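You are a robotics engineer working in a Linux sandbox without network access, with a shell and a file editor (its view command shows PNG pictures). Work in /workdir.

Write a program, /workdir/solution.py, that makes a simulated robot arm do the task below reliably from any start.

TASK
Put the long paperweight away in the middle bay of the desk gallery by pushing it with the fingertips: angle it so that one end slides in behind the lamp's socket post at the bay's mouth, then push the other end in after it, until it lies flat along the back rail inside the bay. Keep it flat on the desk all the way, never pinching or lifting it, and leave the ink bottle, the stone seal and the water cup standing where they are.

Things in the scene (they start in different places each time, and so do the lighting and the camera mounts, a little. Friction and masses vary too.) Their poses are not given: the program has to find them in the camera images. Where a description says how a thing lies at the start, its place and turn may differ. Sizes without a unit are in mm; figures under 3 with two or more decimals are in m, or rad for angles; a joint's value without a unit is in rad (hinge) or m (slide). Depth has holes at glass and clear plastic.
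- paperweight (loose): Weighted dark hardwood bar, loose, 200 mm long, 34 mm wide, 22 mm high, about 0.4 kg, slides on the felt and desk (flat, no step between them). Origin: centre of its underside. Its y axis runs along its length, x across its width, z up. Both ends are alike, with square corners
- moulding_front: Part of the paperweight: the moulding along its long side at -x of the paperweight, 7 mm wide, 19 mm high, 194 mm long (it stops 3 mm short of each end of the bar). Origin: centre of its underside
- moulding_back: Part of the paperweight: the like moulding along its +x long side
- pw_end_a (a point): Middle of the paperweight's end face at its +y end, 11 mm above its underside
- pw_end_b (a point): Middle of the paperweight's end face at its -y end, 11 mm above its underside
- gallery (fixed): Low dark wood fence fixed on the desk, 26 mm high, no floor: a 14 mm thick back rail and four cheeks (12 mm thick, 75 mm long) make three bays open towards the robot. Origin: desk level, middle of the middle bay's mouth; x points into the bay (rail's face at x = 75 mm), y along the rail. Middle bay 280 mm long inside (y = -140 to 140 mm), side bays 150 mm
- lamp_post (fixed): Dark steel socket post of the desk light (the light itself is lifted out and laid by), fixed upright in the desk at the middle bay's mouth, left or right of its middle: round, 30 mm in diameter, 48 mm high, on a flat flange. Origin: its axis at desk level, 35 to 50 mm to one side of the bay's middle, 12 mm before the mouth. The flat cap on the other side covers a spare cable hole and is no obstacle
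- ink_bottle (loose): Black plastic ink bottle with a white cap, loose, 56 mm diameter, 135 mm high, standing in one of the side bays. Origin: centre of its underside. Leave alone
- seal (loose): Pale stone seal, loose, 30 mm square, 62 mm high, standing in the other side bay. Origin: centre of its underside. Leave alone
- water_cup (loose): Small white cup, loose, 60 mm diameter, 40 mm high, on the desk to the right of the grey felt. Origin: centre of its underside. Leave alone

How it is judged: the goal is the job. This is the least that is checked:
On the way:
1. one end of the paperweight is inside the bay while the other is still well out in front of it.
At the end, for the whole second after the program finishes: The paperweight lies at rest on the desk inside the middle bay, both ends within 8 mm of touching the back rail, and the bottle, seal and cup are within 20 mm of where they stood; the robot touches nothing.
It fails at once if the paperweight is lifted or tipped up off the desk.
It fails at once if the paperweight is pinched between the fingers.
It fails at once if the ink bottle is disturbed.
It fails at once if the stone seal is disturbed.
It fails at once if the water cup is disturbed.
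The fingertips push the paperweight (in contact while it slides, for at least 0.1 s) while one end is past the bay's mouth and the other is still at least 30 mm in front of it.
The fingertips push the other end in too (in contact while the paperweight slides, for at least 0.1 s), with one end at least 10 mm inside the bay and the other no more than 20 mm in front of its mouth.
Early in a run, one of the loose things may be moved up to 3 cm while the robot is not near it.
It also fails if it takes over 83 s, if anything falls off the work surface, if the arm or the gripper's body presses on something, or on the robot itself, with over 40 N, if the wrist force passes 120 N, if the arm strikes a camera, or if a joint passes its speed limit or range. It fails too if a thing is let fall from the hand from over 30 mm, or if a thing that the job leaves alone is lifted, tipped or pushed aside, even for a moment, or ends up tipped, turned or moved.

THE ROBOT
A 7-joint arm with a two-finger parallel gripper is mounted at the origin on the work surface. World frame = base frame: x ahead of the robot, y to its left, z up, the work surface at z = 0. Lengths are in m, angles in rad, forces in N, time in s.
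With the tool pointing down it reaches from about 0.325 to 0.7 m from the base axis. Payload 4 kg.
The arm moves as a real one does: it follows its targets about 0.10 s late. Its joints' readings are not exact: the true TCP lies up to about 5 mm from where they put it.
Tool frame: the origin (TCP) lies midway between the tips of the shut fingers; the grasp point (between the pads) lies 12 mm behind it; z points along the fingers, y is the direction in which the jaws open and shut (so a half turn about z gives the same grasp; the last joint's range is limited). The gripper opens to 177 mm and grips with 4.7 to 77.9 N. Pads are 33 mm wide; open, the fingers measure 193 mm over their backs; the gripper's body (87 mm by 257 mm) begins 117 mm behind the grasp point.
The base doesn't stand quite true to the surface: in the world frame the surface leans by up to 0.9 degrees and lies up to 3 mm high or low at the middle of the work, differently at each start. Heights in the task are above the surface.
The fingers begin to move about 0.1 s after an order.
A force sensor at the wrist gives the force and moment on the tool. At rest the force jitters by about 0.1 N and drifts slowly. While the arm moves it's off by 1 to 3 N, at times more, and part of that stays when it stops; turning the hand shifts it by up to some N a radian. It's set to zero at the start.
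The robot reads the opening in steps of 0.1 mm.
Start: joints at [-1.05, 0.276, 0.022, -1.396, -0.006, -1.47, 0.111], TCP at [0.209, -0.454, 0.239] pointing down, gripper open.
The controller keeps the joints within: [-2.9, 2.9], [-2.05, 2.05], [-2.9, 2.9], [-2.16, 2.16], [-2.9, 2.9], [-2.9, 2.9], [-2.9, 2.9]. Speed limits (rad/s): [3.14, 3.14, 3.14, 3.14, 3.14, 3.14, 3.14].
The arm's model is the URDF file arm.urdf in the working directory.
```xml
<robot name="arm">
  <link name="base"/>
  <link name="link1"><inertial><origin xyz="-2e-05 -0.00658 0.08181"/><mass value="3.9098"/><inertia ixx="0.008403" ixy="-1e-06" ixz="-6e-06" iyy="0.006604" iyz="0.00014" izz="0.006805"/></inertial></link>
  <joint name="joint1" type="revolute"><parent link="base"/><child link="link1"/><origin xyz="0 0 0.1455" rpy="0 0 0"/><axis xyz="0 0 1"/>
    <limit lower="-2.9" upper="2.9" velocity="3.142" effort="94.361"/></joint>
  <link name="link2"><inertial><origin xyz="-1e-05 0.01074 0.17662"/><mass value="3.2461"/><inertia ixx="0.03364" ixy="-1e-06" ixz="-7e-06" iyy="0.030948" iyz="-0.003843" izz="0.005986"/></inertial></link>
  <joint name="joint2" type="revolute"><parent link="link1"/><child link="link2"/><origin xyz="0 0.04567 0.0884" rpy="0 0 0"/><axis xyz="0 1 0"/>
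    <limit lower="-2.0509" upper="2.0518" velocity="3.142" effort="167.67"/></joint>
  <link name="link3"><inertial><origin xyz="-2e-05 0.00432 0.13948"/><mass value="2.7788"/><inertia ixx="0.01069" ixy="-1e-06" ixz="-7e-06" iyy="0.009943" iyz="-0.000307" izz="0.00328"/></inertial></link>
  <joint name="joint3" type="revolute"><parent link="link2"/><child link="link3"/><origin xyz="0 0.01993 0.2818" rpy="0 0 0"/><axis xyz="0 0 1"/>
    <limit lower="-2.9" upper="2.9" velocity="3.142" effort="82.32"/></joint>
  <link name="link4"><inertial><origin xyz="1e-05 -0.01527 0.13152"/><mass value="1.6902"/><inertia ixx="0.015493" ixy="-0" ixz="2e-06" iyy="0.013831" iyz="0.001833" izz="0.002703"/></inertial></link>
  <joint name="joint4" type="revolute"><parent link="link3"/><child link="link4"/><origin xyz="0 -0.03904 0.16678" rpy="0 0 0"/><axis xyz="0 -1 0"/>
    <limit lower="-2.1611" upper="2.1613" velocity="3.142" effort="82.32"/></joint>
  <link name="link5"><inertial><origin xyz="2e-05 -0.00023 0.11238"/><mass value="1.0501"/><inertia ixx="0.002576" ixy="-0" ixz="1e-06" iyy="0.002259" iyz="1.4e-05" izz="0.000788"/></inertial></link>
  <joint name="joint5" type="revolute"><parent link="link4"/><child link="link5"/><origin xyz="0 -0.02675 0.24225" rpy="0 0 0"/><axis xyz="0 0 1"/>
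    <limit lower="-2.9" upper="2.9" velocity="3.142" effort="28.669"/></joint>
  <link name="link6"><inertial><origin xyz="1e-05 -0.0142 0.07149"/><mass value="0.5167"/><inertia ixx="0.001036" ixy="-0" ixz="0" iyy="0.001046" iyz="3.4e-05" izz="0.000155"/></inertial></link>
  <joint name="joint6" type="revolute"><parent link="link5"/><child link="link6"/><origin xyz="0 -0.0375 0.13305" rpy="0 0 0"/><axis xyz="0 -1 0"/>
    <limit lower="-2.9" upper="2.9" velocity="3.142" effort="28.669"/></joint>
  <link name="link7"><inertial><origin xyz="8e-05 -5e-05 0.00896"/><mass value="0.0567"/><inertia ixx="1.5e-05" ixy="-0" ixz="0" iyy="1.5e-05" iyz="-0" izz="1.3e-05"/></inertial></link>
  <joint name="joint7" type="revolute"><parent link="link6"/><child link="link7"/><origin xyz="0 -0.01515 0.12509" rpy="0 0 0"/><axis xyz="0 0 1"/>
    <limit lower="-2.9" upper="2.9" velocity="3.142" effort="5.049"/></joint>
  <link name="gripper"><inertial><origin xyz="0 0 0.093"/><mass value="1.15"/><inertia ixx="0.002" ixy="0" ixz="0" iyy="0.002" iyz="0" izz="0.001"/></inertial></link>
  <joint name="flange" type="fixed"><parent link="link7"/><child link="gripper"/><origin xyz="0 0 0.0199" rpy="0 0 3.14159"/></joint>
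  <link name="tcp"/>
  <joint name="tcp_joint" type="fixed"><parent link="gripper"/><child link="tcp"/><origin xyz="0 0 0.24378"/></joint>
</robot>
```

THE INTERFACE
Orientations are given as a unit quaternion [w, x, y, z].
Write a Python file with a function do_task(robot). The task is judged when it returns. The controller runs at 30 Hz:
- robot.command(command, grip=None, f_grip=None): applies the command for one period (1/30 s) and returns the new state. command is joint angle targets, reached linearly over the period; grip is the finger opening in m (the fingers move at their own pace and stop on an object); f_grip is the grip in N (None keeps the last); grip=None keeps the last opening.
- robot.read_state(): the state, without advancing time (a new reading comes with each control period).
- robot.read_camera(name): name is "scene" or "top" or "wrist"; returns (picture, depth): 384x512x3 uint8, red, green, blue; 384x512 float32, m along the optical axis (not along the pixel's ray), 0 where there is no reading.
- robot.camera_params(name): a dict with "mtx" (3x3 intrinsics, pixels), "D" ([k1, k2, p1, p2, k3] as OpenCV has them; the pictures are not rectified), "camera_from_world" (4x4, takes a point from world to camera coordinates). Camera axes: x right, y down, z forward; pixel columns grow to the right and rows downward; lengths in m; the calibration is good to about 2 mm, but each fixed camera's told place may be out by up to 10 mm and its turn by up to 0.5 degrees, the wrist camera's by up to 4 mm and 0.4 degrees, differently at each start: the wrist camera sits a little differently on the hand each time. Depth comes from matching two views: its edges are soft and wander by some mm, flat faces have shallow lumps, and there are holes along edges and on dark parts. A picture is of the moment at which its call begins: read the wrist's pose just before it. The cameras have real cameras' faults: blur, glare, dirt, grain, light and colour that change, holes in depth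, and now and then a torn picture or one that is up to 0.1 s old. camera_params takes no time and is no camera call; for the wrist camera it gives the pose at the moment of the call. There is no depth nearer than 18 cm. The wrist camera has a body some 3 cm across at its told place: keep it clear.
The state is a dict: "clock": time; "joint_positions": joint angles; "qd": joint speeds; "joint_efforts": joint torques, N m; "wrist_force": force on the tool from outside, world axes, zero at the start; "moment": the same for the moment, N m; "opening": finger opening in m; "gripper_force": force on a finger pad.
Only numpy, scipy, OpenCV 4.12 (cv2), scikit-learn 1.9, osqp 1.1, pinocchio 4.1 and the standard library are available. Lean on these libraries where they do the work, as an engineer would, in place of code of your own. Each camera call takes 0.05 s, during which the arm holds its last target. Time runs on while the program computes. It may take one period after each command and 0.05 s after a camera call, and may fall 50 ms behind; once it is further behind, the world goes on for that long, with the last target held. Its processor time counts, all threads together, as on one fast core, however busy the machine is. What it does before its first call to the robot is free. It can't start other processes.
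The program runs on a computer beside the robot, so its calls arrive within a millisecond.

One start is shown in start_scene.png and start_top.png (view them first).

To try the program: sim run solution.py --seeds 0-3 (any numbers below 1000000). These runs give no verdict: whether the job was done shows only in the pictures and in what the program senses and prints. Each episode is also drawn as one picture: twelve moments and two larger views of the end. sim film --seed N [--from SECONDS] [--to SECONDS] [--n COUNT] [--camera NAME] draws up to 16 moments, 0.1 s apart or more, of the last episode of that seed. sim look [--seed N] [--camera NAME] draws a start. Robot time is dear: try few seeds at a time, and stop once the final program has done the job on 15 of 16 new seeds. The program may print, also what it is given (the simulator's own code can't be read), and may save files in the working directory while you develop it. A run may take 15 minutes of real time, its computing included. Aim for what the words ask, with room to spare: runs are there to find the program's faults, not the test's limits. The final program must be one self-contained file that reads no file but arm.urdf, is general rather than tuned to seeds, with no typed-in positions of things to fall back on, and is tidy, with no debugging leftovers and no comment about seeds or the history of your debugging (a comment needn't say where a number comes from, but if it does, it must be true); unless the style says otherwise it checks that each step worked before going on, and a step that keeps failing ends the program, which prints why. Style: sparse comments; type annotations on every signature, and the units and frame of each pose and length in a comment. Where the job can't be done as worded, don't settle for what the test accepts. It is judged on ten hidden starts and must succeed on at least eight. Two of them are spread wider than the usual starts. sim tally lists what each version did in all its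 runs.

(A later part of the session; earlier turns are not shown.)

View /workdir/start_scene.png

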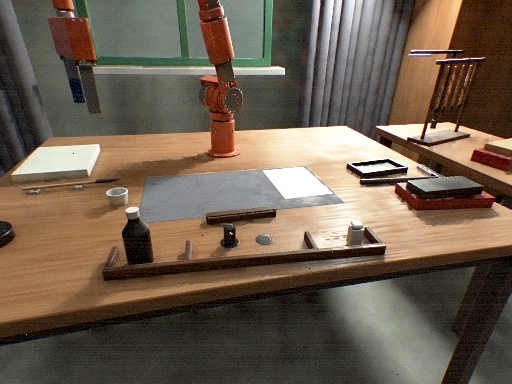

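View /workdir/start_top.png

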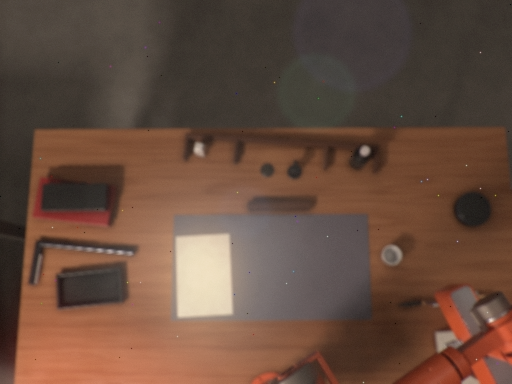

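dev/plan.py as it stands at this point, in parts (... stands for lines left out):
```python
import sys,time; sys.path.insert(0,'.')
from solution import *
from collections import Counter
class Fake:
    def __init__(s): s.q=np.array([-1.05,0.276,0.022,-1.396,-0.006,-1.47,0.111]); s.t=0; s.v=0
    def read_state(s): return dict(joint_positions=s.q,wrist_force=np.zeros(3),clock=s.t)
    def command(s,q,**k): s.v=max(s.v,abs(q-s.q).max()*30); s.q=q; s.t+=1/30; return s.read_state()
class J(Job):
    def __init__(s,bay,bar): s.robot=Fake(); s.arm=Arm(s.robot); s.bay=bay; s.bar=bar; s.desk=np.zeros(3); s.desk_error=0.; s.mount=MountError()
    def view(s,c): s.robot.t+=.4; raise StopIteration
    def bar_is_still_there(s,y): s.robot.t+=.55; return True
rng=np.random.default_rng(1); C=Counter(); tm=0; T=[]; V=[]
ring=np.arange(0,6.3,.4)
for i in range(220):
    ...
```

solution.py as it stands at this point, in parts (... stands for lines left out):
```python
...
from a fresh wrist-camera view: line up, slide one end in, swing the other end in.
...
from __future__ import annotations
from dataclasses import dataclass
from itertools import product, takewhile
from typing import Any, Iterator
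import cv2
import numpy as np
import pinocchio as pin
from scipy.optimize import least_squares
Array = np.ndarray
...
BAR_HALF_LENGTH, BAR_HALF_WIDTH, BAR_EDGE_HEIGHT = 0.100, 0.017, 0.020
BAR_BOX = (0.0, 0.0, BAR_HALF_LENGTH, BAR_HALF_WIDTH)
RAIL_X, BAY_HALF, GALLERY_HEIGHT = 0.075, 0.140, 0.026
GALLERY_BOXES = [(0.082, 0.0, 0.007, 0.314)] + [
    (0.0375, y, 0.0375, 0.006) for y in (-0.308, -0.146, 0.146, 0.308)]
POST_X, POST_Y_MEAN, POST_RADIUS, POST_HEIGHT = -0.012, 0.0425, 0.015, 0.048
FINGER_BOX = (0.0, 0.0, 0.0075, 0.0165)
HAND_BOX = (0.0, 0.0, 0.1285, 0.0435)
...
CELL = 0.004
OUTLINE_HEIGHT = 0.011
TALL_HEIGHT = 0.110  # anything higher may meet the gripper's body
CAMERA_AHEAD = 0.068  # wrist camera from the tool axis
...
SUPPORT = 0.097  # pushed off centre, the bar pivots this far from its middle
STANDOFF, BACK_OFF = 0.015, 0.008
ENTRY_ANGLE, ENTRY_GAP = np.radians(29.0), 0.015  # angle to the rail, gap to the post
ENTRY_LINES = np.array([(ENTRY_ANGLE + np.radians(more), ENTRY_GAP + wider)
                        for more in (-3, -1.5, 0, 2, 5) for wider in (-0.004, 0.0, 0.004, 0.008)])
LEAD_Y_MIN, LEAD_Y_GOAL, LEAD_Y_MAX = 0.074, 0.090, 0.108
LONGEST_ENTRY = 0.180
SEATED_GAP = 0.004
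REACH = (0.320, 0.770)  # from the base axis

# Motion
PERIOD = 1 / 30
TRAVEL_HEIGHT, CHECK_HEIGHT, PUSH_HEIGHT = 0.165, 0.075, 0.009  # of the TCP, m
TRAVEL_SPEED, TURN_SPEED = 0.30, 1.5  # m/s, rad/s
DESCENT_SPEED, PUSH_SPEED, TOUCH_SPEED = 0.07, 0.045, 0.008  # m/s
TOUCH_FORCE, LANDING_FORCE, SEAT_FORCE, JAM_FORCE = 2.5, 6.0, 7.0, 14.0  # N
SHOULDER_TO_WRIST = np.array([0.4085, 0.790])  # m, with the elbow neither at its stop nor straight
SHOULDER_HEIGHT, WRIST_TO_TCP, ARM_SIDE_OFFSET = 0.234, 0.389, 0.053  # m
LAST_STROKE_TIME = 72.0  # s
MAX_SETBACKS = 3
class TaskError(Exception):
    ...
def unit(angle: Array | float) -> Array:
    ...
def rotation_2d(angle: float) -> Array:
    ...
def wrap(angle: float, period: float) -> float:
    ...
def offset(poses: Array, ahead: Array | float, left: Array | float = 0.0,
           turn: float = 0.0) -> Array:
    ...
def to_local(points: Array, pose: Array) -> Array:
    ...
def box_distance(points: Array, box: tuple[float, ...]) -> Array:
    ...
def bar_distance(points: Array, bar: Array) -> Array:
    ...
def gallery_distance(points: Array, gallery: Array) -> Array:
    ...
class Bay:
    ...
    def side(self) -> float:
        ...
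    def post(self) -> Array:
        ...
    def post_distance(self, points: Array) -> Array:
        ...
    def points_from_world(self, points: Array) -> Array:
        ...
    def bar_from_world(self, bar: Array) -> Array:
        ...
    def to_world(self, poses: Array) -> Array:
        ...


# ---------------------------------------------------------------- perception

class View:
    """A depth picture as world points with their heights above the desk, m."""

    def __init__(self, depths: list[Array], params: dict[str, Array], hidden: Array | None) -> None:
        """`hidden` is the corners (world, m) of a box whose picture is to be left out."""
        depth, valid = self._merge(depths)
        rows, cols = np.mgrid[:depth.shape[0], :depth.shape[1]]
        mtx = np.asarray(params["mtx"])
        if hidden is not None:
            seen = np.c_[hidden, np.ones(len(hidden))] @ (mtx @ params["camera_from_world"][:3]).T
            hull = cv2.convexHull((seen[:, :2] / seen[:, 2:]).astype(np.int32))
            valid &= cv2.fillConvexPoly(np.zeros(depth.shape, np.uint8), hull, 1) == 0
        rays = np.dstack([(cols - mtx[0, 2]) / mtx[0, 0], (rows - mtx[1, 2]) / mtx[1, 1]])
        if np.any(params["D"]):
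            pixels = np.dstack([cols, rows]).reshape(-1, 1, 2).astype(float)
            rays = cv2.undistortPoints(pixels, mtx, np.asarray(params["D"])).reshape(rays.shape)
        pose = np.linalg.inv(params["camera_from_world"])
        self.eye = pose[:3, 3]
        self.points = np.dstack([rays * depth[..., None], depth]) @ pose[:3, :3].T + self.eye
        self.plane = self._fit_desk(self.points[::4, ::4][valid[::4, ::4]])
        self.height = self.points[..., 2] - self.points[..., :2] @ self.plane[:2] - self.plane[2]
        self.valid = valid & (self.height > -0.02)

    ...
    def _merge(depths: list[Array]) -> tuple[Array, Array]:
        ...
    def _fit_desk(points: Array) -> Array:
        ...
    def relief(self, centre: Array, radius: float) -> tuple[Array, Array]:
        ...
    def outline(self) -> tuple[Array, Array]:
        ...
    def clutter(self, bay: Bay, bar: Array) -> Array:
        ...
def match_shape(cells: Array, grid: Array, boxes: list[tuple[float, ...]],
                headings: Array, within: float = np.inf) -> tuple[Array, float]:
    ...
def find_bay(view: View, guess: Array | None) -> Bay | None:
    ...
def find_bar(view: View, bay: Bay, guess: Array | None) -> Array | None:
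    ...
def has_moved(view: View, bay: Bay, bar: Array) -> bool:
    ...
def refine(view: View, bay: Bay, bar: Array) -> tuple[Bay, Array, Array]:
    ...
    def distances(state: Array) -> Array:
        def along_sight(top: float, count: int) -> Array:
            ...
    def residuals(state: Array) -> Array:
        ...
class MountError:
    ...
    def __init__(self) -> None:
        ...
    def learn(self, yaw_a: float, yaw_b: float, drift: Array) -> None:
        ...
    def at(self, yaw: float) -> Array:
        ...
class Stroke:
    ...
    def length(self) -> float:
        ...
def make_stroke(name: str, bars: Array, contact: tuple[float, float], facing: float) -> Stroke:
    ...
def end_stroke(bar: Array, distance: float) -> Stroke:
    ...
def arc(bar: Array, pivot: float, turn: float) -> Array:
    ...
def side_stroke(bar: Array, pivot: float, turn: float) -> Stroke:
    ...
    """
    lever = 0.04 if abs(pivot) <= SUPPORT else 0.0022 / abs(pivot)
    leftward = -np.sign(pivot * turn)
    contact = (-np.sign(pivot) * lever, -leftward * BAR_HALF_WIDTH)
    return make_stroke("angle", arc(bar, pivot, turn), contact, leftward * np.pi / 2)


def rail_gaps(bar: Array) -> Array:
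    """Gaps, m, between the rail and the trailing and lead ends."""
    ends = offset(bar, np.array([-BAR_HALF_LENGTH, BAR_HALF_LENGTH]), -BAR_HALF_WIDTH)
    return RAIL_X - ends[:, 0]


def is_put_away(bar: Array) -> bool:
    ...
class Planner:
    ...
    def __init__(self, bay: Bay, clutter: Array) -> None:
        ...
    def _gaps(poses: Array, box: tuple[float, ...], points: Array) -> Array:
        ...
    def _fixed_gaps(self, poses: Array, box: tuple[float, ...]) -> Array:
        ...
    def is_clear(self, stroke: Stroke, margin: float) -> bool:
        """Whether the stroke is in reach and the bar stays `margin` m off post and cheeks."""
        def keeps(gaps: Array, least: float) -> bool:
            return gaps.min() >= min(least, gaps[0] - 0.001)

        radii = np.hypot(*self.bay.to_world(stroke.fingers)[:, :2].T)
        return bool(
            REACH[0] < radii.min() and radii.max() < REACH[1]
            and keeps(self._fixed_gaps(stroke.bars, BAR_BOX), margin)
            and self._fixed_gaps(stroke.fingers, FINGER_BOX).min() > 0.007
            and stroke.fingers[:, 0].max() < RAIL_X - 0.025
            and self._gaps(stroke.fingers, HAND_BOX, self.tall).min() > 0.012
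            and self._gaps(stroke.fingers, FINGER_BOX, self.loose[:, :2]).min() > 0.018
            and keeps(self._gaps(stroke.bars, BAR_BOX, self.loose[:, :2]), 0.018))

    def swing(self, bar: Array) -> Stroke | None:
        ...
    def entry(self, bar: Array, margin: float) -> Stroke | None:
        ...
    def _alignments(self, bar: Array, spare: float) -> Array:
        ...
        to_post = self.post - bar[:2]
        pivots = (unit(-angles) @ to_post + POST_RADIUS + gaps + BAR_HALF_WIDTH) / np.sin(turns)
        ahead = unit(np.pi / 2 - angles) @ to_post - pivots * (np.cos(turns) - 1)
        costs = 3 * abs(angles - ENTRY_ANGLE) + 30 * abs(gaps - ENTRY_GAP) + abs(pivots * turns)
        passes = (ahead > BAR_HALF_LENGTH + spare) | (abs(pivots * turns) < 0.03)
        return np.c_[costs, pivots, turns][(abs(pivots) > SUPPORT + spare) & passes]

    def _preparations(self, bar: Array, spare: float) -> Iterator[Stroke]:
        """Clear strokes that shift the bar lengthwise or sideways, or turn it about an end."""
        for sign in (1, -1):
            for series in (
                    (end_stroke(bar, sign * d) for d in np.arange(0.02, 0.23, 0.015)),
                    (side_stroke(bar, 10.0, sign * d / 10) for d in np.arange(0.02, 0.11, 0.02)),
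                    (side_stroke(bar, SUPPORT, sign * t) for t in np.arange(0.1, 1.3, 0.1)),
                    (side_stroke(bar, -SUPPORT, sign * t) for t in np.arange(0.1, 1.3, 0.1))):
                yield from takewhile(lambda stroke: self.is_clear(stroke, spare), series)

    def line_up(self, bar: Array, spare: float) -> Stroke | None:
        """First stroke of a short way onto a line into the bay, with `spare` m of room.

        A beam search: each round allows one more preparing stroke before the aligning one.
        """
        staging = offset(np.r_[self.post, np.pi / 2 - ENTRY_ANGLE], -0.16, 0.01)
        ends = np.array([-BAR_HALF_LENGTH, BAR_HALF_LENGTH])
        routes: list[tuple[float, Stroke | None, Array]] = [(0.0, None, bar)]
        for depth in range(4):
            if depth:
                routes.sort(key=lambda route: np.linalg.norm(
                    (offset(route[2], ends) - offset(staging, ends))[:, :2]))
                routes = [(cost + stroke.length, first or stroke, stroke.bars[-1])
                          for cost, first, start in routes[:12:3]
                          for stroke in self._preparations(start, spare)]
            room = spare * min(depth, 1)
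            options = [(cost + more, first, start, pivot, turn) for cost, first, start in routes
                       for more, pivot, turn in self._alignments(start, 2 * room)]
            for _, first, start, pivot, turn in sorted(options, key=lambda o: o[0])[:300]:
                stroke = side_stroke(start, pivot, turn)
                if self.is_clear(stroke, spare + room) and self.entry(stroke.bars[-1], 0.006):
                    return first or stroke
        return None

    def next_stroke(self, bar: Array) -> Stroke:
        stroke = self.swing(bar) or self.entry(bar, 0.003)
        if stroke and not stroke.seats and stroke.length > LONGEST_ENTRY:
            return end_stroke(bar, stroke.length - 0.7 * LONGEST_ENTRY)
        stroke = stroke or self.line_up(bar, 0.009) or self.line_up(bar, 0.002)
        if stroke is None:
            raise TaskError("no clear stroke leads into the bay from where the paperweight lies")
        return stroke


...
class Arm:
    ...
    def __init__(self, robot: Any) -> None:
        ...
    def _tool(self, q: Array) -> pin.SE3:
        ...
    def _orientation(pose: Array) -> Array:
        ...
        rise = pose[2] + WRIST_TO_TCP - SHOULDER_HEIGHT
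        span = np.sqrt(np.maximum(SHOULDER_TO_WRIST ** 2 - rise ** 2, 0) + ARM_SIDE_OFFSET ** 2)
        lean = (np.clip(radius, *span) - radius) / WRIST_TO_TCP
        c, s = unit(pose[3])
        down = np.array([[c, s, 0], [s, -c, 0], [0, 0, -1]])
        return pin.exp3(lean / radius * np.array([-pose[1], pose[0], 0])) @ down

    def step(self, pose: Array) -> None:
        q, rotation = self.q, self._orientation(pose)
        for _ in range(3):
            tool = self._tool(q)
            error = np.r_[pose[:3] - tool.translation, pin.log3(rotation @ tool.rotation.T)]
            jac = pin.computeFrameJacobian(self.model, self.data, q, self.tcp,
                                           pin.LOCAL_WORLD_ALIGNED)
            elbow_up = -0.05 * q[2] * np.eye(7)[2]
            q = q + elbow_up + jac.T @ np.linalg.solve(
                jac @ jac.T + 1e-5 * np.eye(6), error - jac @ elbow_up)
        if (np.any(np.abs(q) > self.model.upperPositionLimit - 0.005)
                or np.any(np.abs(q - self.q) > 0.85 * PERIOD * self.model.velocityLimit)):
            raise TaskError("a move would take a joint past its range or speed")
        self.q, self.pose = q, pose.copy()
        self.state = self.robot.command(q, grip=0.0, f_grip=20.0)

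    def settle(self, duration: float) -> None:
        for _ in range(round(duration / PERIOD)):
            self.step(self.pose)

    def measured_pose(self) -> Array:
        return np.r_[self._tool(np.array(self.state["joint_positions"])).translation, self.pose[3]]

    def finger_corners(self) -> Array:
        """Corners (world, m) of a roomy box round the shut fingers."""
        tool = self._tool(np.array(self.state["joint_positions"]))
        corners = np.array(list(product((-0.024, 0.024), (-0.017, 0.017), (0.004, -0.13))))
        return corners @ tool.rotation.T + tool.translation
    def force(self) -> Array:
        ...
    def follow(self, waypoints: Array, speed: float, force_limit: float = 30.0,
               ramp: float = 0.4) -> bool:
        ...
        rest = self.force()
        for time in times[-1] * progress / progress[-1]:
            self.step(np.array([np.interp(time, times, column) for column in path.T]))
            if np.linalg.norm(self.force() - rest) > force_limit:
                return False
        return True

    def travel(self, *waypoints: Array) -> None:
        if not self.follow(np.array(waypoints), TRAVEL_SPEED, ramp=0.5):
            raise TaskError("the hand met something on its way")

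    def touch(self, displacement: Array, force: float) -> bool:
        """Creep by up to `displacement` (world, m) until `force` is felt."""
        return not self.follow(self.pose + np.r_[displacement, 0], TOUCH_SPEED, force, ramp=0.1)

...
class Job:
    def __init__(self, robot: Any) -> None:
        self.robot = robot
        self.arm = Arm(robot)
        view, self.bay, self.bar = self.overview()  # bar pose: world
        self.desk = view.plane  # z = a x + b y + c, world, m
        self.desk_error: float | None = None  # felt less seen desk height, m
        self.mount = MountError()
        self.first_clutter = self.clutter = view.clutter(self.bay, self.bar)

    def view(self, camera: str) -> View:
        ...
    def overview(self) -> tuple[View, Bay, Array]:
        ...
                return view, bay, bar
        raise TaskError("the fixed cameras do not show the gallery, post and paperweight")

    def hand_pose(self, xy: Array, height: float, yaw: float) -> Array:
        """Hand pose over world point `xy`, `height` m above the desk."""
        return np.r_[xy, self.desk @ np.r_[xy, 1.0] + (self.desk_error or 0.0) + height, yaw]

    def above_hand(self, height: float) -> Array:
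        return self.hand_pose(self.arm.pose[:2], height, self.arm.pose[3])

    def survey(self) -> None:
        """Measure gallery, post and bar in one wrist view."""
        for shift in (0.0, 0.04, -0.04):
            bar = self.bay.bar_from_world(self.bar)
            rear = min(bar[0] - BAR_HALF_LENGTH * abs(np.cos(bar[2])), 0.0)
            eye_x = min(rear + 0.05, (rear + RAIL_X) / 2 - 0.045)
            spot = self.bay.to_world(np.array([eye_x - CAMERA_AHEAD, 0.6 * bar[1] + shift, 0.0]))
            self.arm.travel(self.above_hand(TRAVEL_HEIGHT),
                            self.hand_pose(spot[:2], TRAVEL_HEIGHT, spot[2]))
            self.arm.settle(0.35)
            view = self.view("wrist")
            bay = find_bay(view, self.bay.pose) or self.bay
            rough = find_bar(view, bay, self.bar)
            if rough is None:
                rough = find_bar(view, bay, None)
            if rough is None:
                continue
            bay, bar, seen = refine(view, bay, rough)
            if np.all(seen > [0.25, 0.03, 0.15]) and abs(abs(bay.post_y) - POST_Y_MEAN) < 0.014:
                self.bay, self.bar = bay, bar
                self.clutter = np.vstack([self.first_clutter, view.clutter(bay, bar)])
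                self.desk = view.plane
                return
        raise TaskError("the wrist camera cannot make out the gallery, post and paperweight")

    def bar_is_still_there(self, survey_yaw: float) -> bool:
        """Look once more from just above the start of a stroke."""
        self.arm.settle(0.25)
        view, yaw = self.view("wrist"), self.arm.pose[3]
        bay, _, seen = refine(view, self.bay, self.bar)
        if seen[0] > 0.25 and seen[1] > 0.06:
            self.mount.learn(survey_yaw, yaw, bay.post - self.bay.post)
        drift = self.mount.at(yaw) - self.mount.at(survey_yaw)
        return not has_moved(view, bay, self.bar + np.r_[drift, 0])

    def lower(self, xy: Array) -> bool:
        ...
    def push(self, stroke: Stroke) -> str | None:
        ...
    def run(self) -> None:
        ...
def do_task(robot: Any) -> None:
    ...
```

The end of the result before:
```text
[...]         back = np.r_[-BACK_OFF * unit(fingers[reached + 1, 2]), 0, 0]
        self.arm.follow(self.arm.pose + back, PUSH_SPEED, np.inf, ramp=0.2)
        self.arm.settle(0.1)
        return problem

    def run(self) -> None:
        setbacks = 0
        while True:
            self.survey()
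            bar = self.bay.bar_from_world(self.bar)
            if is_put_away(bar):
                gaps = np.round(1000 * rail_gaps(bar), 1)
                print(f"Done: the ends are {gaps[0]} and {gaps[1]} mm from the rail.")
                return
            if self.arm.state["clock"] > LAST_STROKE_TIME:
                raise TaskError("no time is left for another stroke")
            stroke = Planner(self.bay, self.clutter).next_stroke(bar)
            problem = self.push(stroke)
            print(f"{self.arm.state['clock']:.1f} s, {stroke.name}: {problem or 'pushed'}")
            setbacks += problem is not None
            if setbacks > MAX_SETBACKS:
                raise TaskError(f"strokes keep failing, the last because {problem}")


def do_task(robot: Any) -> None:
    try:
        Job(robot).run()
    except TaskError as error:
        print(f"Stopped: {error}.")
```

```bash
cd /workdir; python3 - <<'E'
s=open('solution.py').read()
def rep(a,b):
    global s
    assert s.count(a)==1,a
    s=s.replace(a,b)
a=s.index('    def survey'); b=s.index('    def bar_is_still_there')
s=s[:a]+'''    def look(self, eye_x: float, eye_y: float) -> bool:
        """Measure what shows from above this place (bay frame, m); True if the bar did."""
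        spot = self.bay.to_world(np.array([eye_x - CAMERA_AHEAD, eye_y, 0.0]))
        self.arm.travel(self.above_hand(TRAVEL_HEIGHT),
                        self.hand_pose(spot[:2], TRAVEL_HEIGHT, spot[2]))
        self.arm.settle(0.35)
        view = self.view("wrist")
        bay = find_bay(view, self.bay.pose) or self.bay
        rough = find_bar(view, bay, self.bar)
        if rough is None:
            rough = find_bar(view, bay, None)
        bay, bar, seen = refine(view, bay, self.bar if rough is None else rough)
        if seen[0] > 0.5 and seen[1] > 0.03 and abs(abs(bay.post_y) - POST_Y_MEAN) < 0.014:
            self.bay, self.bay_measured = bay, True
        if rough is None or seen[2] < 0.15:
            return False
        self.bar, self.desk = bar, view.plane
        self.clutter = np.vstack([self.first_clutter, view.clutter(self.bay, bar)])
        return True

    def survey(self) -> None:
        """Measure the bar with the wrist camera, and the gallery too if it fits in the view."""
        for shift in (0.0, 0.04, -0.04):
            bar = self.bay.bar_from_world(self.bar)
            rear = min(rear_x(bar), 0.0)
            eye_x = min(rear + 0.06, (rear + RAIL_X) / 2 - 0.045)
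            if self.look(eye_x, 0.6 * bar[1] + shift) and self.bay_measured:
                return
            if not self.bay_measured:
                self.look(-0.05, shift)
        raise TaskError("the wrist camera cannot make out the gallery, post and paperweight")

'''+s[b:]
rep('''        self.desk = view.plane  # z''','''        self.bay_measured = False  # by the wrist camera
        self.desk = view.plane  # z''')
rep('''def rail_gaps(bar: Array) -> Array:
    """Gaps, m, between the rail and the trailing and lead ends."""''','''def rear_x(bars: Array) -> Array:
    """Bay-frame x, m, of the end that is further from the rail."""
    return bars[..., 0] - BAR_HALF_LENGTH * np.abs(np.cos(bars[..., 2]))


def rail_gaps(bar: Array) -> Array:
    """Gaps, m, between the rail and the trailing and lead ends of the bar (bay frame)."""''')
rep('''            REACH[0] < radii.min() and radii.max() < REACH[1]
''','''            REACH[0] + margin < radii.min() and radii.max() < REACH[1]
            and keeps(rear_x(stroke.bars) - REARMOST_X, 0.0)
''')
rep('''SEATED_GAP =''','''REARMOST_X = -0.22  # the bar is not taken further from the bay than this
SEATED_GAP =''')
rep('''        stroke = stroke or self.line_up(bar, 0.009)''','''        stroke = stroke or self.line_up(bar, 0.009)''')
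rep('''        """Whether the stroke is in reach and the bar stays `margin` m off post and cheeks."""''','''        """Whether the stroke is in reach and free, the bar `margin` m off post and cheeks."""''')
rep('''    def above_hand(self, height: float) -> Array:
''','''    def above_hand(self, height: float) -> Array:
        """The present hand pose (world), but `height` m above the desk."""
''')
rep('''    def measured_pose(self) -> Array:
''','''    def measured_pose(self) -> Array:
        """The hand pose (world, m) that the joint readings give, with the commanded yaw."""
''')
rep('''    def step(self, pose: Array) -> None:
''','''    def step(self, pose: Array) -> None:
        """Command a hand pose (world, m and rad) for one period."""
''')
rep('''    def travel(self, *waypoints: Array) -> None:
''','''    def travel(self, *waypoints: Array) -> None:
        """Pass quickly through hand poses (world, m and rad) in free space."""
''')
rep('''    def __init__(self, depths: list[Array], params: dict[str, Array], hidden: Array | None) -> None:''','''    def __init__(self, depths: list[Array], params: dict[str, Array],
                 hidden: Array | None) -> None:''')
open('solution.py','w').write(s)
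E
sed -i 's/b0=b.copy()/b0=b.copy()/' dev/plan.py; sed -i 's/s.mount=MountError()/s.mount=MountError(); s.bay_measured=True/' dev/plan.py
OMP_NUM_THREADS=1 python3 dev/plan.py; sed -n 355,470p solution.py
```

```text
no clear stroke leads into the bay from where the paperweight lies [-0.151  0.136  1.113] [-0.151  0.136  1.113] Bay(pose=array([ 0.60556258,  0.06767201, -0.06633345]), post_y=np.float64(0.04146946253927092)) [-0.11 -0.44] [0.04  0.244] ['FAIL']
no clear stroke leads into the bay from where the paperweight lies [-0.157  0.109  1.112] [-0.157  0.109  1.112] Bay(pose=array([ 0.5819237 ,  0.05234652, -0.07871739]), post_y=np.float64(0.04626606996018591)) [-0.08 -0.44] [0.044 0.219] ['FAIL']
86 shift angle slide swing
58 angle slide swing
17 shift angle angle slide swing
16 angle angle slide swing
13 angle shift angle slide swing
11 angle shift slide swing
4 shift angle shift angle slide swing
3 angle angle angle slide swing
2 FAIL
1 shift shift angle slide swing
1 angle angle shift angle slide swing
0.5731042520000003 [42.41274655 52.21462302 61.44999599 63.32685413] 2.0105424327146073

@dataclass
class Stroke:
    name: str
    bars: Array  # the bar's expected poses, bay frame
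    fingers: Array  # the fingers' poses, from the standoff on, bay frame
    seats: bool = False  # ends by pressing the bar against the rail

    @property
    def length(self) -> float:
        return float(np.linalg.norm(self.fingers[-1, :2] - self.fingers[1, :2]))


def make_stroke(name: str, bars: Array, contact: tuple[float, float], facing: float) -> Stroke:
    """Fingers held flat on `contact` (bar frame, m), facing `facing` rad off its heading."""
    touching = offset(offset(bars, *contact, facing), -FINGER_BOX[2])
    return Stroke(name, bars, np.vstack([offset(touching[0], -STANDOFF), touching]))


def end_stroke(bar: Array, distance: float) -> Stroke:
    """Push the bar lengthwise by `distance` m."""
    bars = offset(bar, np.linspace(0, distance, 10))
    contact = (-np.sign(distance) * BAR_HALF_LENGTH, 0.0)
    return make_stroke("shift lengthwise", bars, contact, 0.0 if distance > 0 else np.pi)


def arc(bar: Array, pivot: float, turn: float) -> Array:
    """Poses of the bar turning by `turn` rad about the point `pivot` m along its axis."""
    return offset(offset(bar, pivot) + np.outer(np.linspace(0, turn, 16), [0, 0, 1]), -pivot)


def side_stroke(bar: Array, pivot: float, turn: float) -> Stroke:
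    """Push on a long side so that the bar follows arc(bar, pivot, turn).

    The tighter the turn, the further from the middle the flat of the finger must lie.
    """
    lever = 0.04 if abs(pivot) <= SUPPORT else 0.0022 / abs(pivot)
    leftward = -np.sign(pivot * turn)
    contact = (-np.sign(pivot) * lever, -leftward * BAR_HALF_WIDTH)
    return make_stroke("angle", arc(bar, pivot, turn), contact, leftward * np.pi / 2)


def rear_x(bars: Array) -> Array:
    """Bay-frame x, m, of the end that is further from the rail."""
    return bars[..., 0] - BAR_HALF_LENGTH * np.abs(np.cos(bars[..., 2]))


def rail_gaps(bar: Array) -> Array:
    """Gaps, m, between the rail and the trailing and lead ends of the bar (bay frame)."""
    ends = offset(bar, np.array([-BAR_HALF_LENGTH, BAR_HALF_LENGTH]), -BAR_HALF_WIDTH)
    return RAIL_X - ends[:, 0]


def is_put_away(bar: Array) -> bool:
    return bool(np.all(np.abs(rail_gaps(bar)) < SEATED_GAP) and abs(bar[1]) < BAY_HALF / 2)


class Planner:
    """Picks the next stroke. All poses and points are in the bay frame, m and rad."""

    def __init__(self, bay: Bay, clutter: Array) -> None:
        self.bay = bay
        self.post = np.array([POST_X, abs(bay.post_y)])
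        self.loose = clutter[np.hypot(clutter[:, 0] + 0.1, clutter[:, 1]) < 0.48]
        self.tall = self.loose[self.loose[:, 2] > TALL_HEIGHT, :2]
        self.cheeks = np.array([(x, y + side * half_y) for _, y, _, half_y in GALLERY_BOXES[1:]
                                for side in (-1, 1) for x in np.linspace(0, RAIL_X, 8)])

    @staticmethod
    def _gaps(poses: Array, box: tuple[float, ...], points: Array) -> Array:
        return box_distance(to_local(points, poses[:, None]), box).min(axis=1, initial=1.0)

    def _fixed_gaps(self, poses: Array, box: tuple[float, ...]) -> Array:
        return np.minimum(self._gaps(poses, box, self.cheeks),
                          self._gaps(poses, box, self.post[None]) - POST_RADIUS)

    def is_clear(self, stroke: Stroke, margin: float) -> bool:
        """Whether the stroke is in reach and free, the bar `margin` m off post and cheeks."""
        def keeps(gaps: Array, least: float) -> bool:
            return gaps.min() >= min(least, gaps[0] - 0.001)

        radii = np.hypot(*self.bay.to_world(stroke.fingers)[:, :2].T)
        return bool(
            REACH[0] + margin < radii.min() and radii.max() < REACH[1]
            and keeps(rear_x(stroke.bars) - REARMOST_X, 0.0)
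            and keeps(self._fixed_gaps(stroke.bars, BAR_BOX), margin)
            and self._fixed_gaps(stroke.fingers, FINGER_BOX).min() > 0.007
            and stroke.fingers[:, 0].max() < RAIL_X - 0.025
            and self._gaps(stroke.fingers, HAND_BOX, self.tall).min() > 0.012
            and self._gaps(stroke.fingers, FINGER_BOX, self.loose[:, :2]).min() > 0.018
            and keeps(self._gaps(stroke.bars, BAR_BOX, self.loose[:, :2]), 0.018))

    def swing(self, bar: Array) -> Stroke | None:
        """Swing the trailing end in, if the lead end is far enough behind the post."""
        lead = offset(bar, SUPPORT)
        trailing_inside = offset(bar, -BAR_HALF_LENGTH)[0] > BAR_HALF_WIDTH
        if lead[0] < 0.02 or (lead[1] < LEAD_Y_MIN - 0.003 and not trailing_inside):
            return None
        bars = arc(bar, SUPPORT, np.pi / 2 - bar[2])
        bars[:, 0] += np.linspace(0, RAIL_X - BAR_HALF_WIDTH - 0.005 - lead[0], len(bars))
        for lever in (0.03, 0.045, 0.06, 0.075):
            stroke = make_stroke("swing in", bars, (-lever, BAR_HALF_WIDTH), -np.pi / 2)
            stroke.seats = True
            if self.is_clear(stroke, 0.0):
                return stroke
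        return None

    def entry(self, bar: Array, margin: float) -> Stroke | None:
        """Slide the lead end in behind the post, along the rail once it meets it."""
        angle = np.pi / 2 - bar[2]
        least = 0.0 if offset(bar, BAR_HALF_LENGTH)[0] > 0.04 else np.radians(23)
        if not least < angle < np.radians(38):
            return None
        tails = offset(bar, np.arange(0, 0.4, 0.003) - BAR_HALF_LENGTH)
        diagonal = np.hypot(2 * BAR_HALF_LENGTH, BAR_HALF_WIDTH)
        on_rail = (np.arccos(np.clip((RAIL_X - tails[:, 0]) / diagonal, -1, 1))
```

```bash
cd /workdir; python3 - <<'E'
s=open('solution.py').read()
def rep(a,b):
    global s
    assert s.count(a)==1,a
    s=s.replace(a,b)
rep('''            and keeps(rear_x(stroke.bars) - REARMOST_X, 0.0)
''','')
rep('''REARMOST_X = -0.22  # the bar is not taken further from the bay than this
''','''ROOMY, TIGHT = (0.009, -0.22), (0.002, -0.32)  # spare room, rearmost x the bar is taken to
''')
rep('''    def _preparations(self, bar: Array, spare: float) -> Iterator[Stroke]:
        """Clear strokes that shift the bar lengthwise or sideways, or turn it about an end."""
''','''    def _preparations(self, bar: Array, spare: float, rearmost: float) -> Iterator[Stroke]:
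        """Clear strokes that shift the bar lengthwise or sideways, or turn it about an end."""
        def allowed(stroke: Stroke) -> bool:
            return (rear_x(stroke.bars[-1]) > min(rearmost, rear_x(bar) - 0.001)
                    and self.is_clear(stroke, spare))

''')
rep('takewhile(lambda stroke: self.is_clear(stroke, spare), series)','takewhile(allowed, series)')
rep('def line_up(self, bar: Array, spare: float)','def line_up(self, bar: Array, spare: float, rearmost: float)')
rep('self._preparations(start, spare)','self._preparations(start, spare, rearmost)')
rep('self.line_up(bar, 0.009) or self.line_up(bar, 0.002)','self.line_up(bar, *ROOMY) or self.line_up(bar, *TIGHT)')
rep('''    def length(self) -> float:
''','''    def length(self) -> float:
        """How far the fingers go in contact, m."""
''')
rep('''def is_put_away(bar: Array) -> bool:
''','''def is_put_away(bar: Array) -> bool:
    """Whether the bar (bay frame) lies along the rail in the middle bay."""
''')
open('solution.py','w').write(s)
E
OMP_NUM_THREADS=1 python3 dev/plan.py
# exercise the far-back case on purpose
cat solution.py dev/tail.py | sed 's/^ROOMY, TIGHT = (0.009, -0.22)/ROOMY, TIGHT = (0.009, -0.40)/; s/REACH\[0\] + margin </REACH[0] </' > dev/logged.py; sim run dev/logged.py --seeds 7 | cut -c1-110
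```

```text
81 shift angle slide swing
62 angle slide swing
18 shift angle angle slide swing
16 angle angle slide swing
13 angle shift angle slide swing
11 angle shift slide swing
4 angle angle angle slide swing
4 shift angle shift angle slide swing
1 shift shift angle slide swing
1 angle angle shift angle slide swing
1 angle angle shift slide swing
0.5049808650000003 [42.34223441 52.39492656 61.2849269  63.28883549] 2.0105424327146073
seed 7: ran (47.08 s, 0.57 s of it while the program computed)
  peaks (forces smoothed over 0.04 s; joint_speed as a share of its limit): {'wrist_N': 9.68, 'joint_speed': 0
  printed:
         fit [562.8  47.5  -4.7] 41.2 bar [-130.1    0.2  -14.3] w [433.1  58.4  99.6] [1860.   88.  456.]
      plan 3.5 angle -> [-220.2   23.3   43. ]
         fit [563.8  43.5  -4.5] 42.7 bar [-130.     1.2  -14. ] w [434.3  55.   99.5] [868. 108. 340.]
         maxF 5.2 medF [-0.3 -0.2 -0.2] desk_err -1.2
    13.6 s, angle: pushed
         fit [563.   47.9  -4.8] 41.5 bar [-220.8   22.9   42.7] w [344.9  89.   42.6] [  0.  48. 568.]
      plan 15.7 angle -> [ -40.3 -106.8   29. ]
         fit [563.5  47.5  -4.7] 40.6 bar [-221.1   22.    42.8] w [344.9  87.6  42.5] [380. 140. 488.]
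         maxF 3.4 medF [-1.4  0.7  0.4] desk_err -1.2
    25.1 s, angle: pushed
         fit [562.8  47.5  -4.7] 42.2 bar [ -40.2 -104.7   28.7] w [514.2 -53.6  56.6] [1824.  100.  552.]
      plan 27.2 slide in -> [14.6  2.  26.9]
         fit [563.8  47.9  -4.7] 41.1 bar [ -41.3 -107.7   28.9] w [513.9 -56.   56.4] [1068.  148.  488.]
         maxF 3.7 medF [-1.1 -1.2  0. ] desk_err -1.2
    34.3 s, slide in: pushed
         fit [563.3  47.2  -4.6] 40.6 bar [15.9  3.4 27.1] w [579.3  49.3  58.3] [1872.   92.  500.]
      plan 36.3 swing in -> [53.  -7.2  0. ]
         fit [563.5  44.9  -4.7] 41.4 bar [15.7  4.1 27.2] w [579.5  47.7  58.1] [896.  88. 548.]
         maxF 9.9 medF [-0.8  0.1  0.2] desk_err -1.2
    43.2 s, swing in: pushed
         fit [563.1  47.3  -4.7] 41.0 bar [58.6 -5.8  0.1] w [621.   36.7  85.2] [1652.   84.  292.]
    Done: the ends are -0.5 and -0.8 mm from the rail.
    /workdir/dev/r_17674439.pkl
seed 7 drawn, picture: /workdir/pics/film_12_7.png
1 run
```

```bash
cd /workdir; awk 'length>100' solution.py; md5sum solution.py; sim run solution.py --seeds 100-103 | sed 's/(forces.*limit)//'
```

```bash
cd /workdir; sim run solution.py --seeds 104-107 | sed 's/(forces.*limit)//'
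```

```text
c30f27d9d193e91d9d6f332418df1f5d  solution.py
seed 100: ran (41.18 s, 0.78 s of it while the program computed)
  peaks : {'wrist_N': 8.22, 'joint_speed': 0.5}
  printed:
    10.6 s, shift lengthwise: pushed
    19.7 s, angle: pushed
    28.7 s, slide in: pushed
    37.3 s, swing in: pushed
    Done: the ends are 0.2 and -0.3 mm from the rail.
seed 101: ran (43.89 s, 0.79 s of it while the program computed)
  peaks : {'wrist_N': 8.85, 'joint_speed': 0.49}
  printed:
    12.6 s, shift lengthwise: pushed
    22.0 s, angle: pushed
    31.2 s, slide in: pushed
    40.0 s, swing in: pushed
    Done: the ends are -0.2 and -0.5 mm from the rail.
seed 102: ran (50.63 s, 1.1 s of it while the program computed)
  peaks : {'wrist_N': 8.49, 'joint_speed': 0.51}
  printed:
    13.2 s, shift lengthwise: pushed
    22.0 s, angle: pushed
    29.1 s, angle: pushed
    38.2 s, slide in: pushed
    46.7 s, swing in: pushed
    Done: the ends are -0.4 and -0.8 mm from the rail.
seed 103: ran (42.37 s, 0.77 s of it while the program computed)
  peaks : {'wrist_N': 8.92, 'joint_speed': 0.5}
  printed:
    11.9 s, shift lengthwise: pushed
    20.6 s, angle: pushed
    29.7 s, slide in: pushed
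    38.5 s, swing in: pushed
    Done: the ends are -0.2 and -0.5 mm from the rail.
seed 100 drawn, picture: /workdir/pics/film_16_100.png
seed 101 drawn, picture: /workdir/pics/film_16_101.png
seed 102 drawn, picture: /workdir/pics/film_16_102.png
seed 103 drawn, picture: /workdir/pics/film_16_103.png
4 run
```

```text
seed 104: ran (44.0 s, 0.77 s of it while the program computed)
  peaks : {'wrist_N': 8.92, 'joint_speed': 0.48}
  printed:
    12.7 s, shift lengthwise: pushed
    21.4 s, angle: pushed
    31.4 s, slide in: pushed
    40.1 s, swing in: pushed
    Done: the ends are -0.5 and -0.1 mm from the rail.
seed 105: ran (41.68 s, 0.65 s of it while the program computed)
  peaks : {'wrist_N': 8.41, 'joint_speed': 0.49}
  printed:
    10.8 s, shift lengthwise: pushed
    20.0 s, angle: pushed
    29.3 s, slide in: pushed
    37.8 s, swing in: pushed
    Done: the ends are -0.3 and -0.9 mm from the rail.
seed 106: ran (42.66 s, 0.72 s of it while the program computed)
  peaks : {'wrist_N': 8.13, 'joint_speed': 0.5}
  printed:
    11.5 s, shift lengthwise: pushed
    20.7 s, angle: pushed
    30.0 s, slide in: pushed
    38.7 s, swing in: pushed
    Done: the ends are -0.8 and -0.2 mm from the rail.
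seed 107: ran (43.1 s, 0.77 s of it while the program computed)
  peaks : {'wrist_N': 8.36, 'joint_speed': 0.49}
  printed:
    12.1 s, shift lengthwise: pushed
    21.4 s, angle: pushed
    30.6 s, slide in: pushed
    39.2 s, swing in: pushed
    Done: the ends are -0.3 and -0.6 mm from the rail.
seed 104 drawn, picture: /workdir/pics/film_20_104.png
seed 105 drawn, picture: /workdir/pics/film_20_105.png
seed 106 drawn, picture: /workdir/pics/film_20_106.png
seed 107 drawn, picture: /workdir/pics/film_20_107.png
4 run
```

```bash
cd /workdir; sim film --seed 102 --from 33 --to 47 --n 16 --camera scene; sim film --seed 102 --from 34 --to 47 --n 16 --camera wrist; ls -t pics | head -3
```

View /workdir/pics/film_16_102.png

```text
picture: /workdir/pics/part_1_102.png
picture: /workdir/pics/part_2_102.png
part_2_102.png
part_1_102.png
film_20_107.png
```

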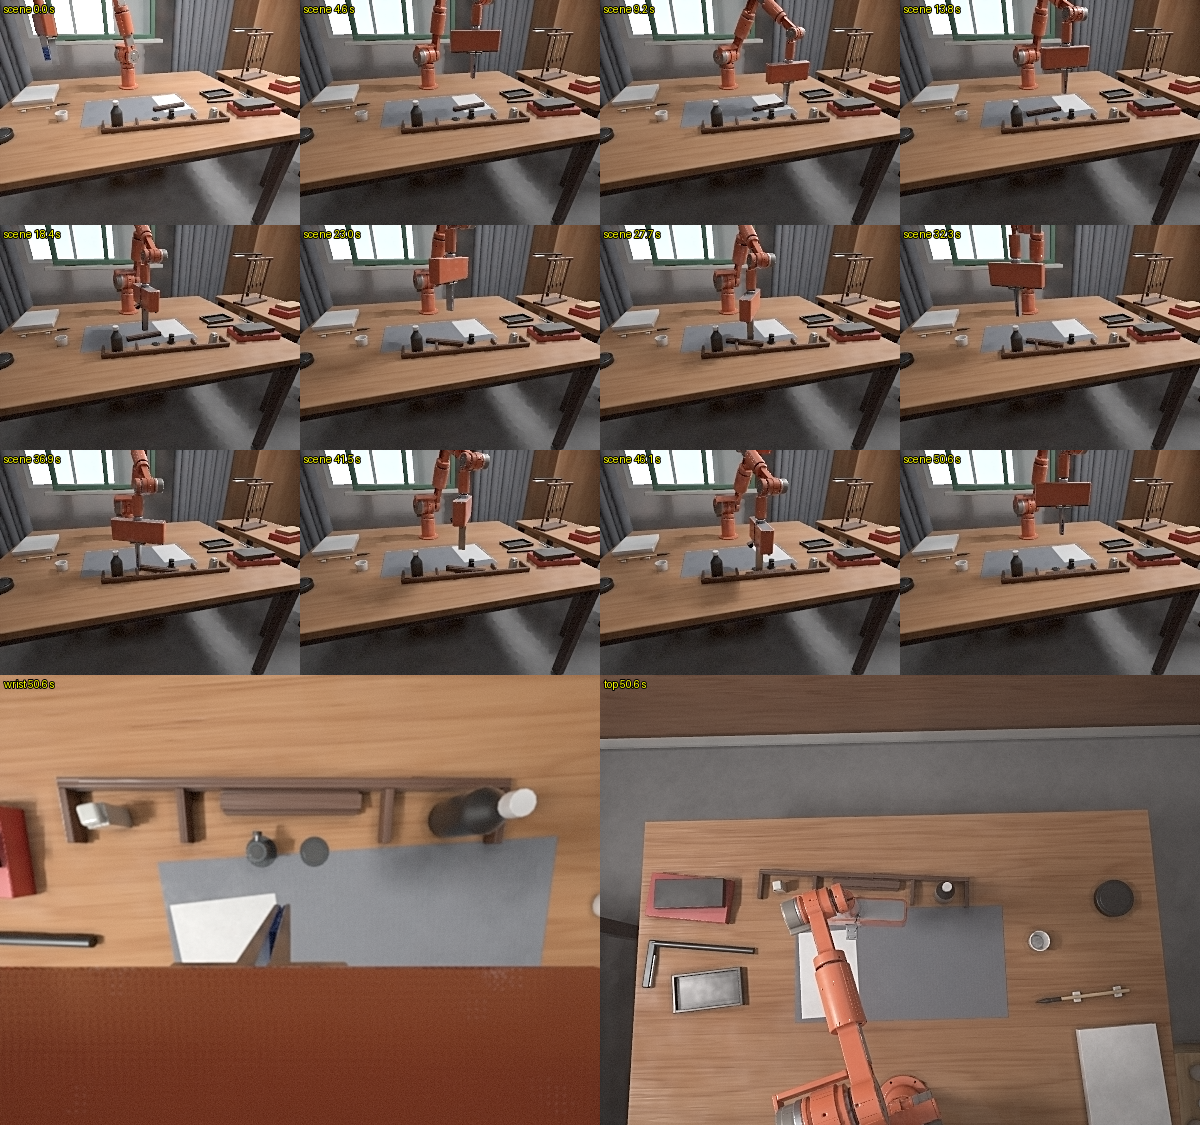

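View /workdir/pics/part_2_102.png

```bash
cd /workdir; sim run solution.py --seeds 108-111 | sed 's/(forces.*limit)//'
```

```bash
cd /workdir; sim run solution.py --seeds 112-115 | sed 's/(forces.*limit)//'; sim tally
```

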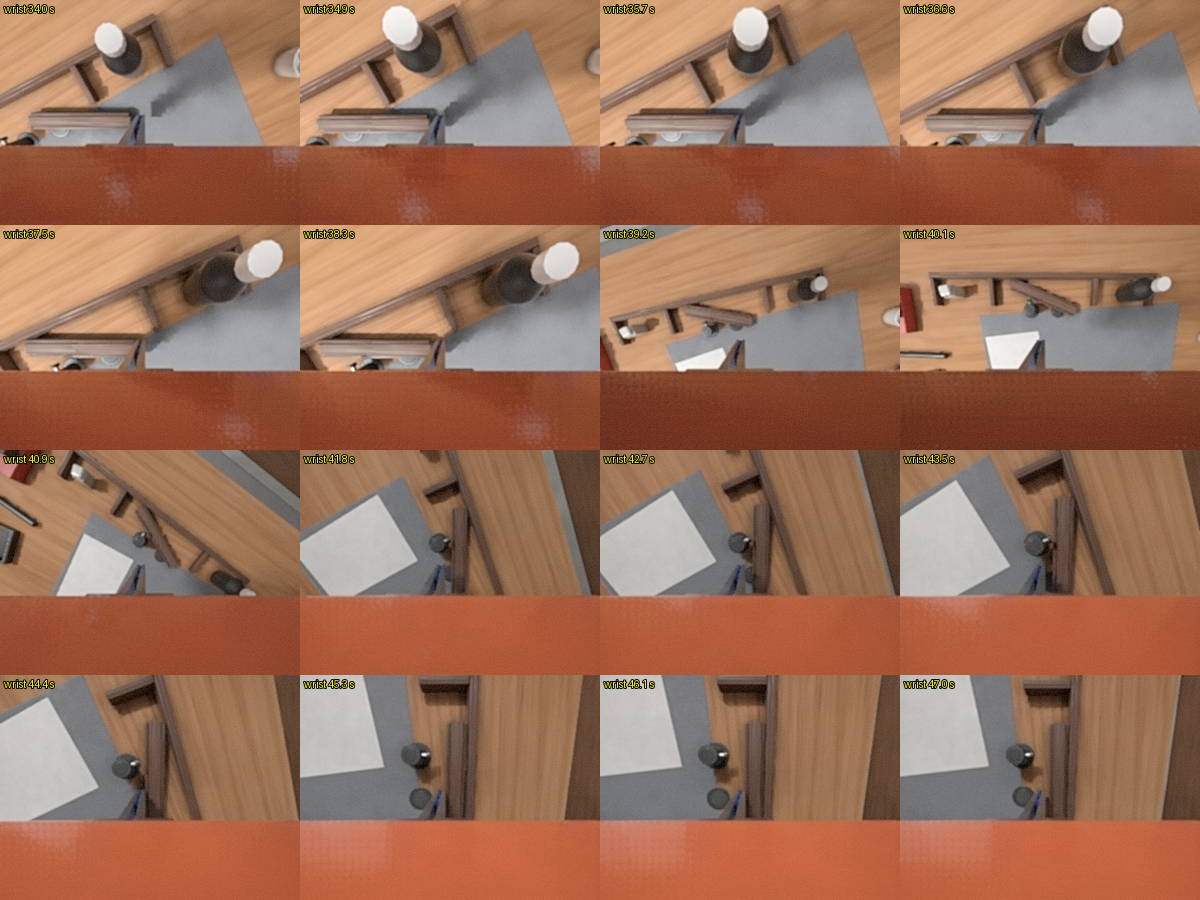

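```text
seed 108: ran (43.66 s, 0.53 s of it while the program computed)
  peaks : {'wrist_N': 8.37, 'joint_speed': 0.5}
  printed:
    12.5 s, shift lengthwise: pushed
    21.8 s, angle: pushed
    31.1 s, slide in: pushed
    39.8 s, swing in: pushed
    Done: the ends are -0.8 and -0.5 mm from the rail.
seed 109: ran (41.38 s, 0.75 s of it while the program computed)
  peaks : {'wrist_N': 8.66, 'joint_speed': 0.49}
  printed:
    10.6 s, shift lengthwise: pushed
    19.6 s, angle: pushed
    28.6 s, slide in: pushed
    37.5 s, swing in: pushed
    Done: the ends are -0.9 and -0.6 mm from the rail.
seed 110: ran (42.33 s, 0.46 s of it while the program computed)
  peaks : {'wrist_N': 8.95, 'joint_speed': 0.49}
  printed:
    11.6 s, shift lengthwise: pushed
    20.6 s, angle: pushed
    29.7 s, slide in: pushed
    38.4 s, swing in: pushed
    Done: the ends are -0.9 and -0.7 mm from the rail.
seed 111: ran (41.81 s, 0.38 s of it while the program computed)
  peaks : {'wrist_N': 8.06, 'joint_speed': 0.49}
  printed:
    11.2 s, shift lengthwise: pushed
    20.1 s, angle: pushed
    29.3 s, slide in: pushed
    38.0 s, swing in: pushed
    Done: the ends are -0.1 and 0.1 mm from the rail.
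seed 108 drawn, picture: /workdir/pics/film_24_108.png
seed 109 drawn, picture: /workdir/pics/film_24_109.png
seed 110 drawn, picture: /workdir/pics/film_24_110.png
seed 111 drawn, picture: /workdir/pics/film_24_111.png
4 run
```

```text
seed 112: ran (34.58 s, 0.41 s of it while the program computed)
  peaks : {'wrist_N': 8.46, 'joint_speed': 0.48}
  printed:
    12.4 s, angle: pushed
    21.9 s, slide in: pushed
    30.7 s, swing in: pushed
    Done: the ends are -0.2 and -0.7 mm from the rail.
seed 113: ran (41.48 s, 0.62 s of it while the program computed)
  peaks : {'wrist_N': 9.62, 'joint_speed': 0.48}
  printed:
    10.4 s, shift lengthwise: pushed
    19.3 s, angle: pushed
    29.1 s, slide in: pushed
    37.6 s, swing in: pushed
    Done: the ends are -0.5 and -0.5 mm from the rail.
seed 114: ran (42.52 s, 0.68 s of it while the program computed)
  peaks : {'wrist_N': 9.4, 'joint_speed': 0.49}
  printed:
    11.0 s, shift lengthwise: pushed
    20.5 s, angle: pushed
    29.9 s, slide in: pushed
    38.7 s, swing in: pushed
    Done: the ends are -0.6 and -0.9 mm from the rail.
seed 115: ran (40.87 s, 0.6 s of it while the program computed)
  peaks : {'wrist_N': 7.66, 'joint_speed': 0.49}
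  printed:
    10.3 s, shift lengthwise: pushed
    19.6 s, angle: pushed
    28.6 s, slide in: pushed
    37.0 s, swing in: pushed
    Done: the ends are -0.6 and -0.2 mm from the rail.
seed 112 drawn, picture: /workdir/pics/film_28_112.png
seed 113 drawn, picture: /workdir/pics/film_28_113.png
seed 114 drawn, picture: /workdir/pics/film_28_114.png
seed 115 drawn, picture: /workdir/pics/film_28_115.png
4 run
version 1, dev/probe.py: 1 runs, on seeds 0; peak wrist force 0 N, highest fall 0 mm, largest shift of a thing to be left alone 0 mm
version 2, dev/probe2.py: 1 runs, on seeds 1; peak wrist force 13 N, highest fall 0 mm, largest shift of a thing to be left alone 0 mm
version 3, dev/logged.py: 2 runs, on seeds 0-1; peak wrist force 10 N, highest fall 0 mm, largest shift of a thing to be left alone 0 mm
version 4, dev/logged.py: 4 runs, on seeds 2-5; peak wrist force 9 N, highest fall 0 mm, largest shift of a thing to be left alone 0 mm
version 5, dev/logged.py: 3 runs, on seeds 6-8; peak wrist force 9 N, highest fall 0 mm, largest shift of a thing to be left alone 0 mm
version 6, dev/logged.py: 1 runs, on seeds 7; peak wrist force 10 N, highest fall 0 mm, largest shift of a thing to be left alone 0 mm
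version 7, solution.py as it stands: 16 runs, on seeds 100-115; peak wrist force 10 N, highest fall 0 mm, largest shift of a thing to be left alone 0 mm
```

```bash
cd /workdir; python3 -c "
import cv2,glob,numpy as np
ims=[cv2.resize(cv2.imread(glob.glob(f'pics/film_*_{s}.png')[0])[715:915,:600],(480,160)) for s in range(100,116)]
cv2.imwrite('dev/n.png',np.vstack([np.hstack(ims[i:i+4]) for i in range(0,16,4)]))"; md5sum solution.py; grep -niE 'seed|debug|pickle|open\(' solution.py
```

View /workdir/dev/n.png

```text
c30f27d9d193e91d9d6f332418df1f5d  solution.py
```

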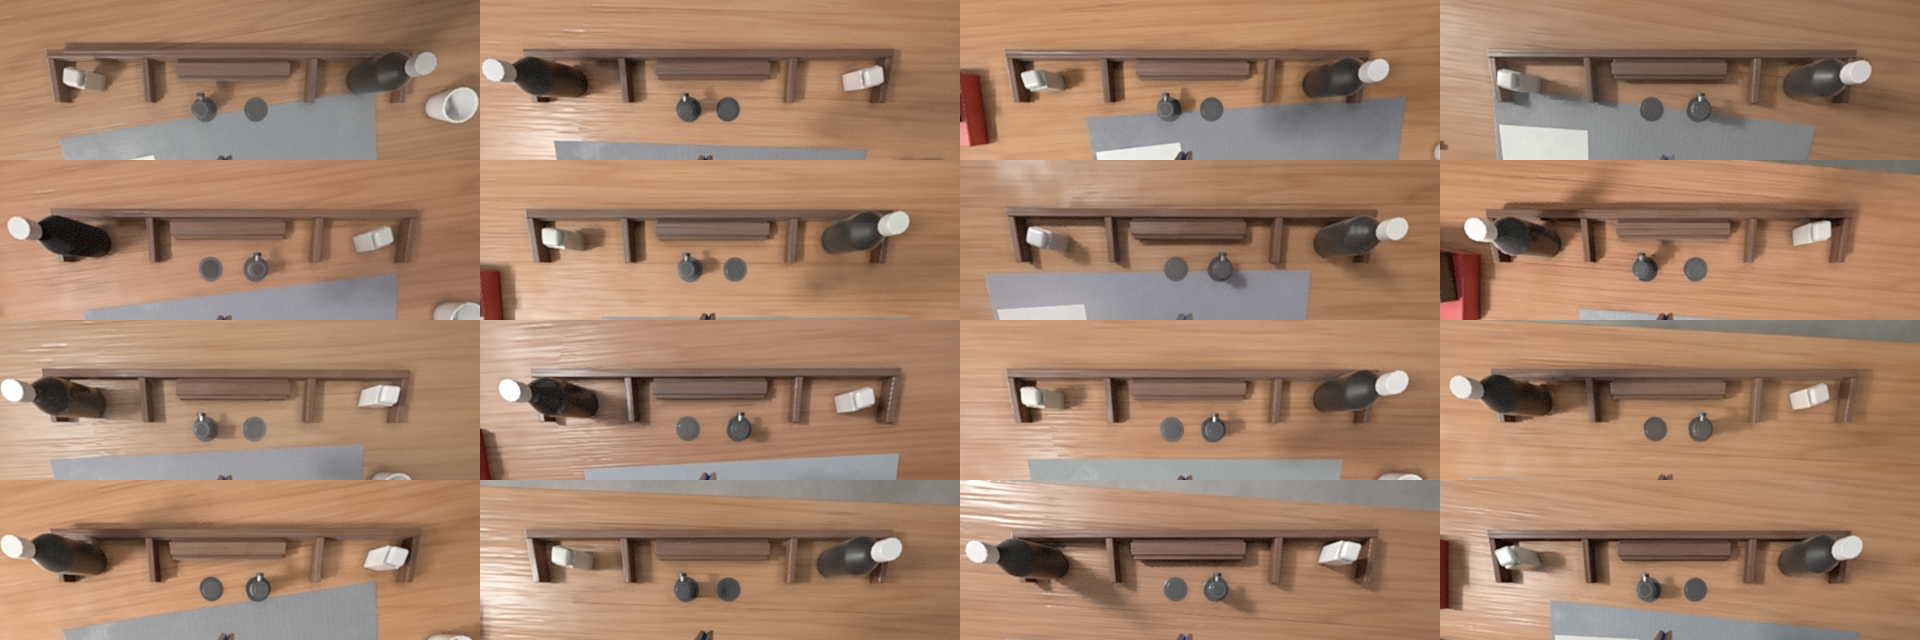

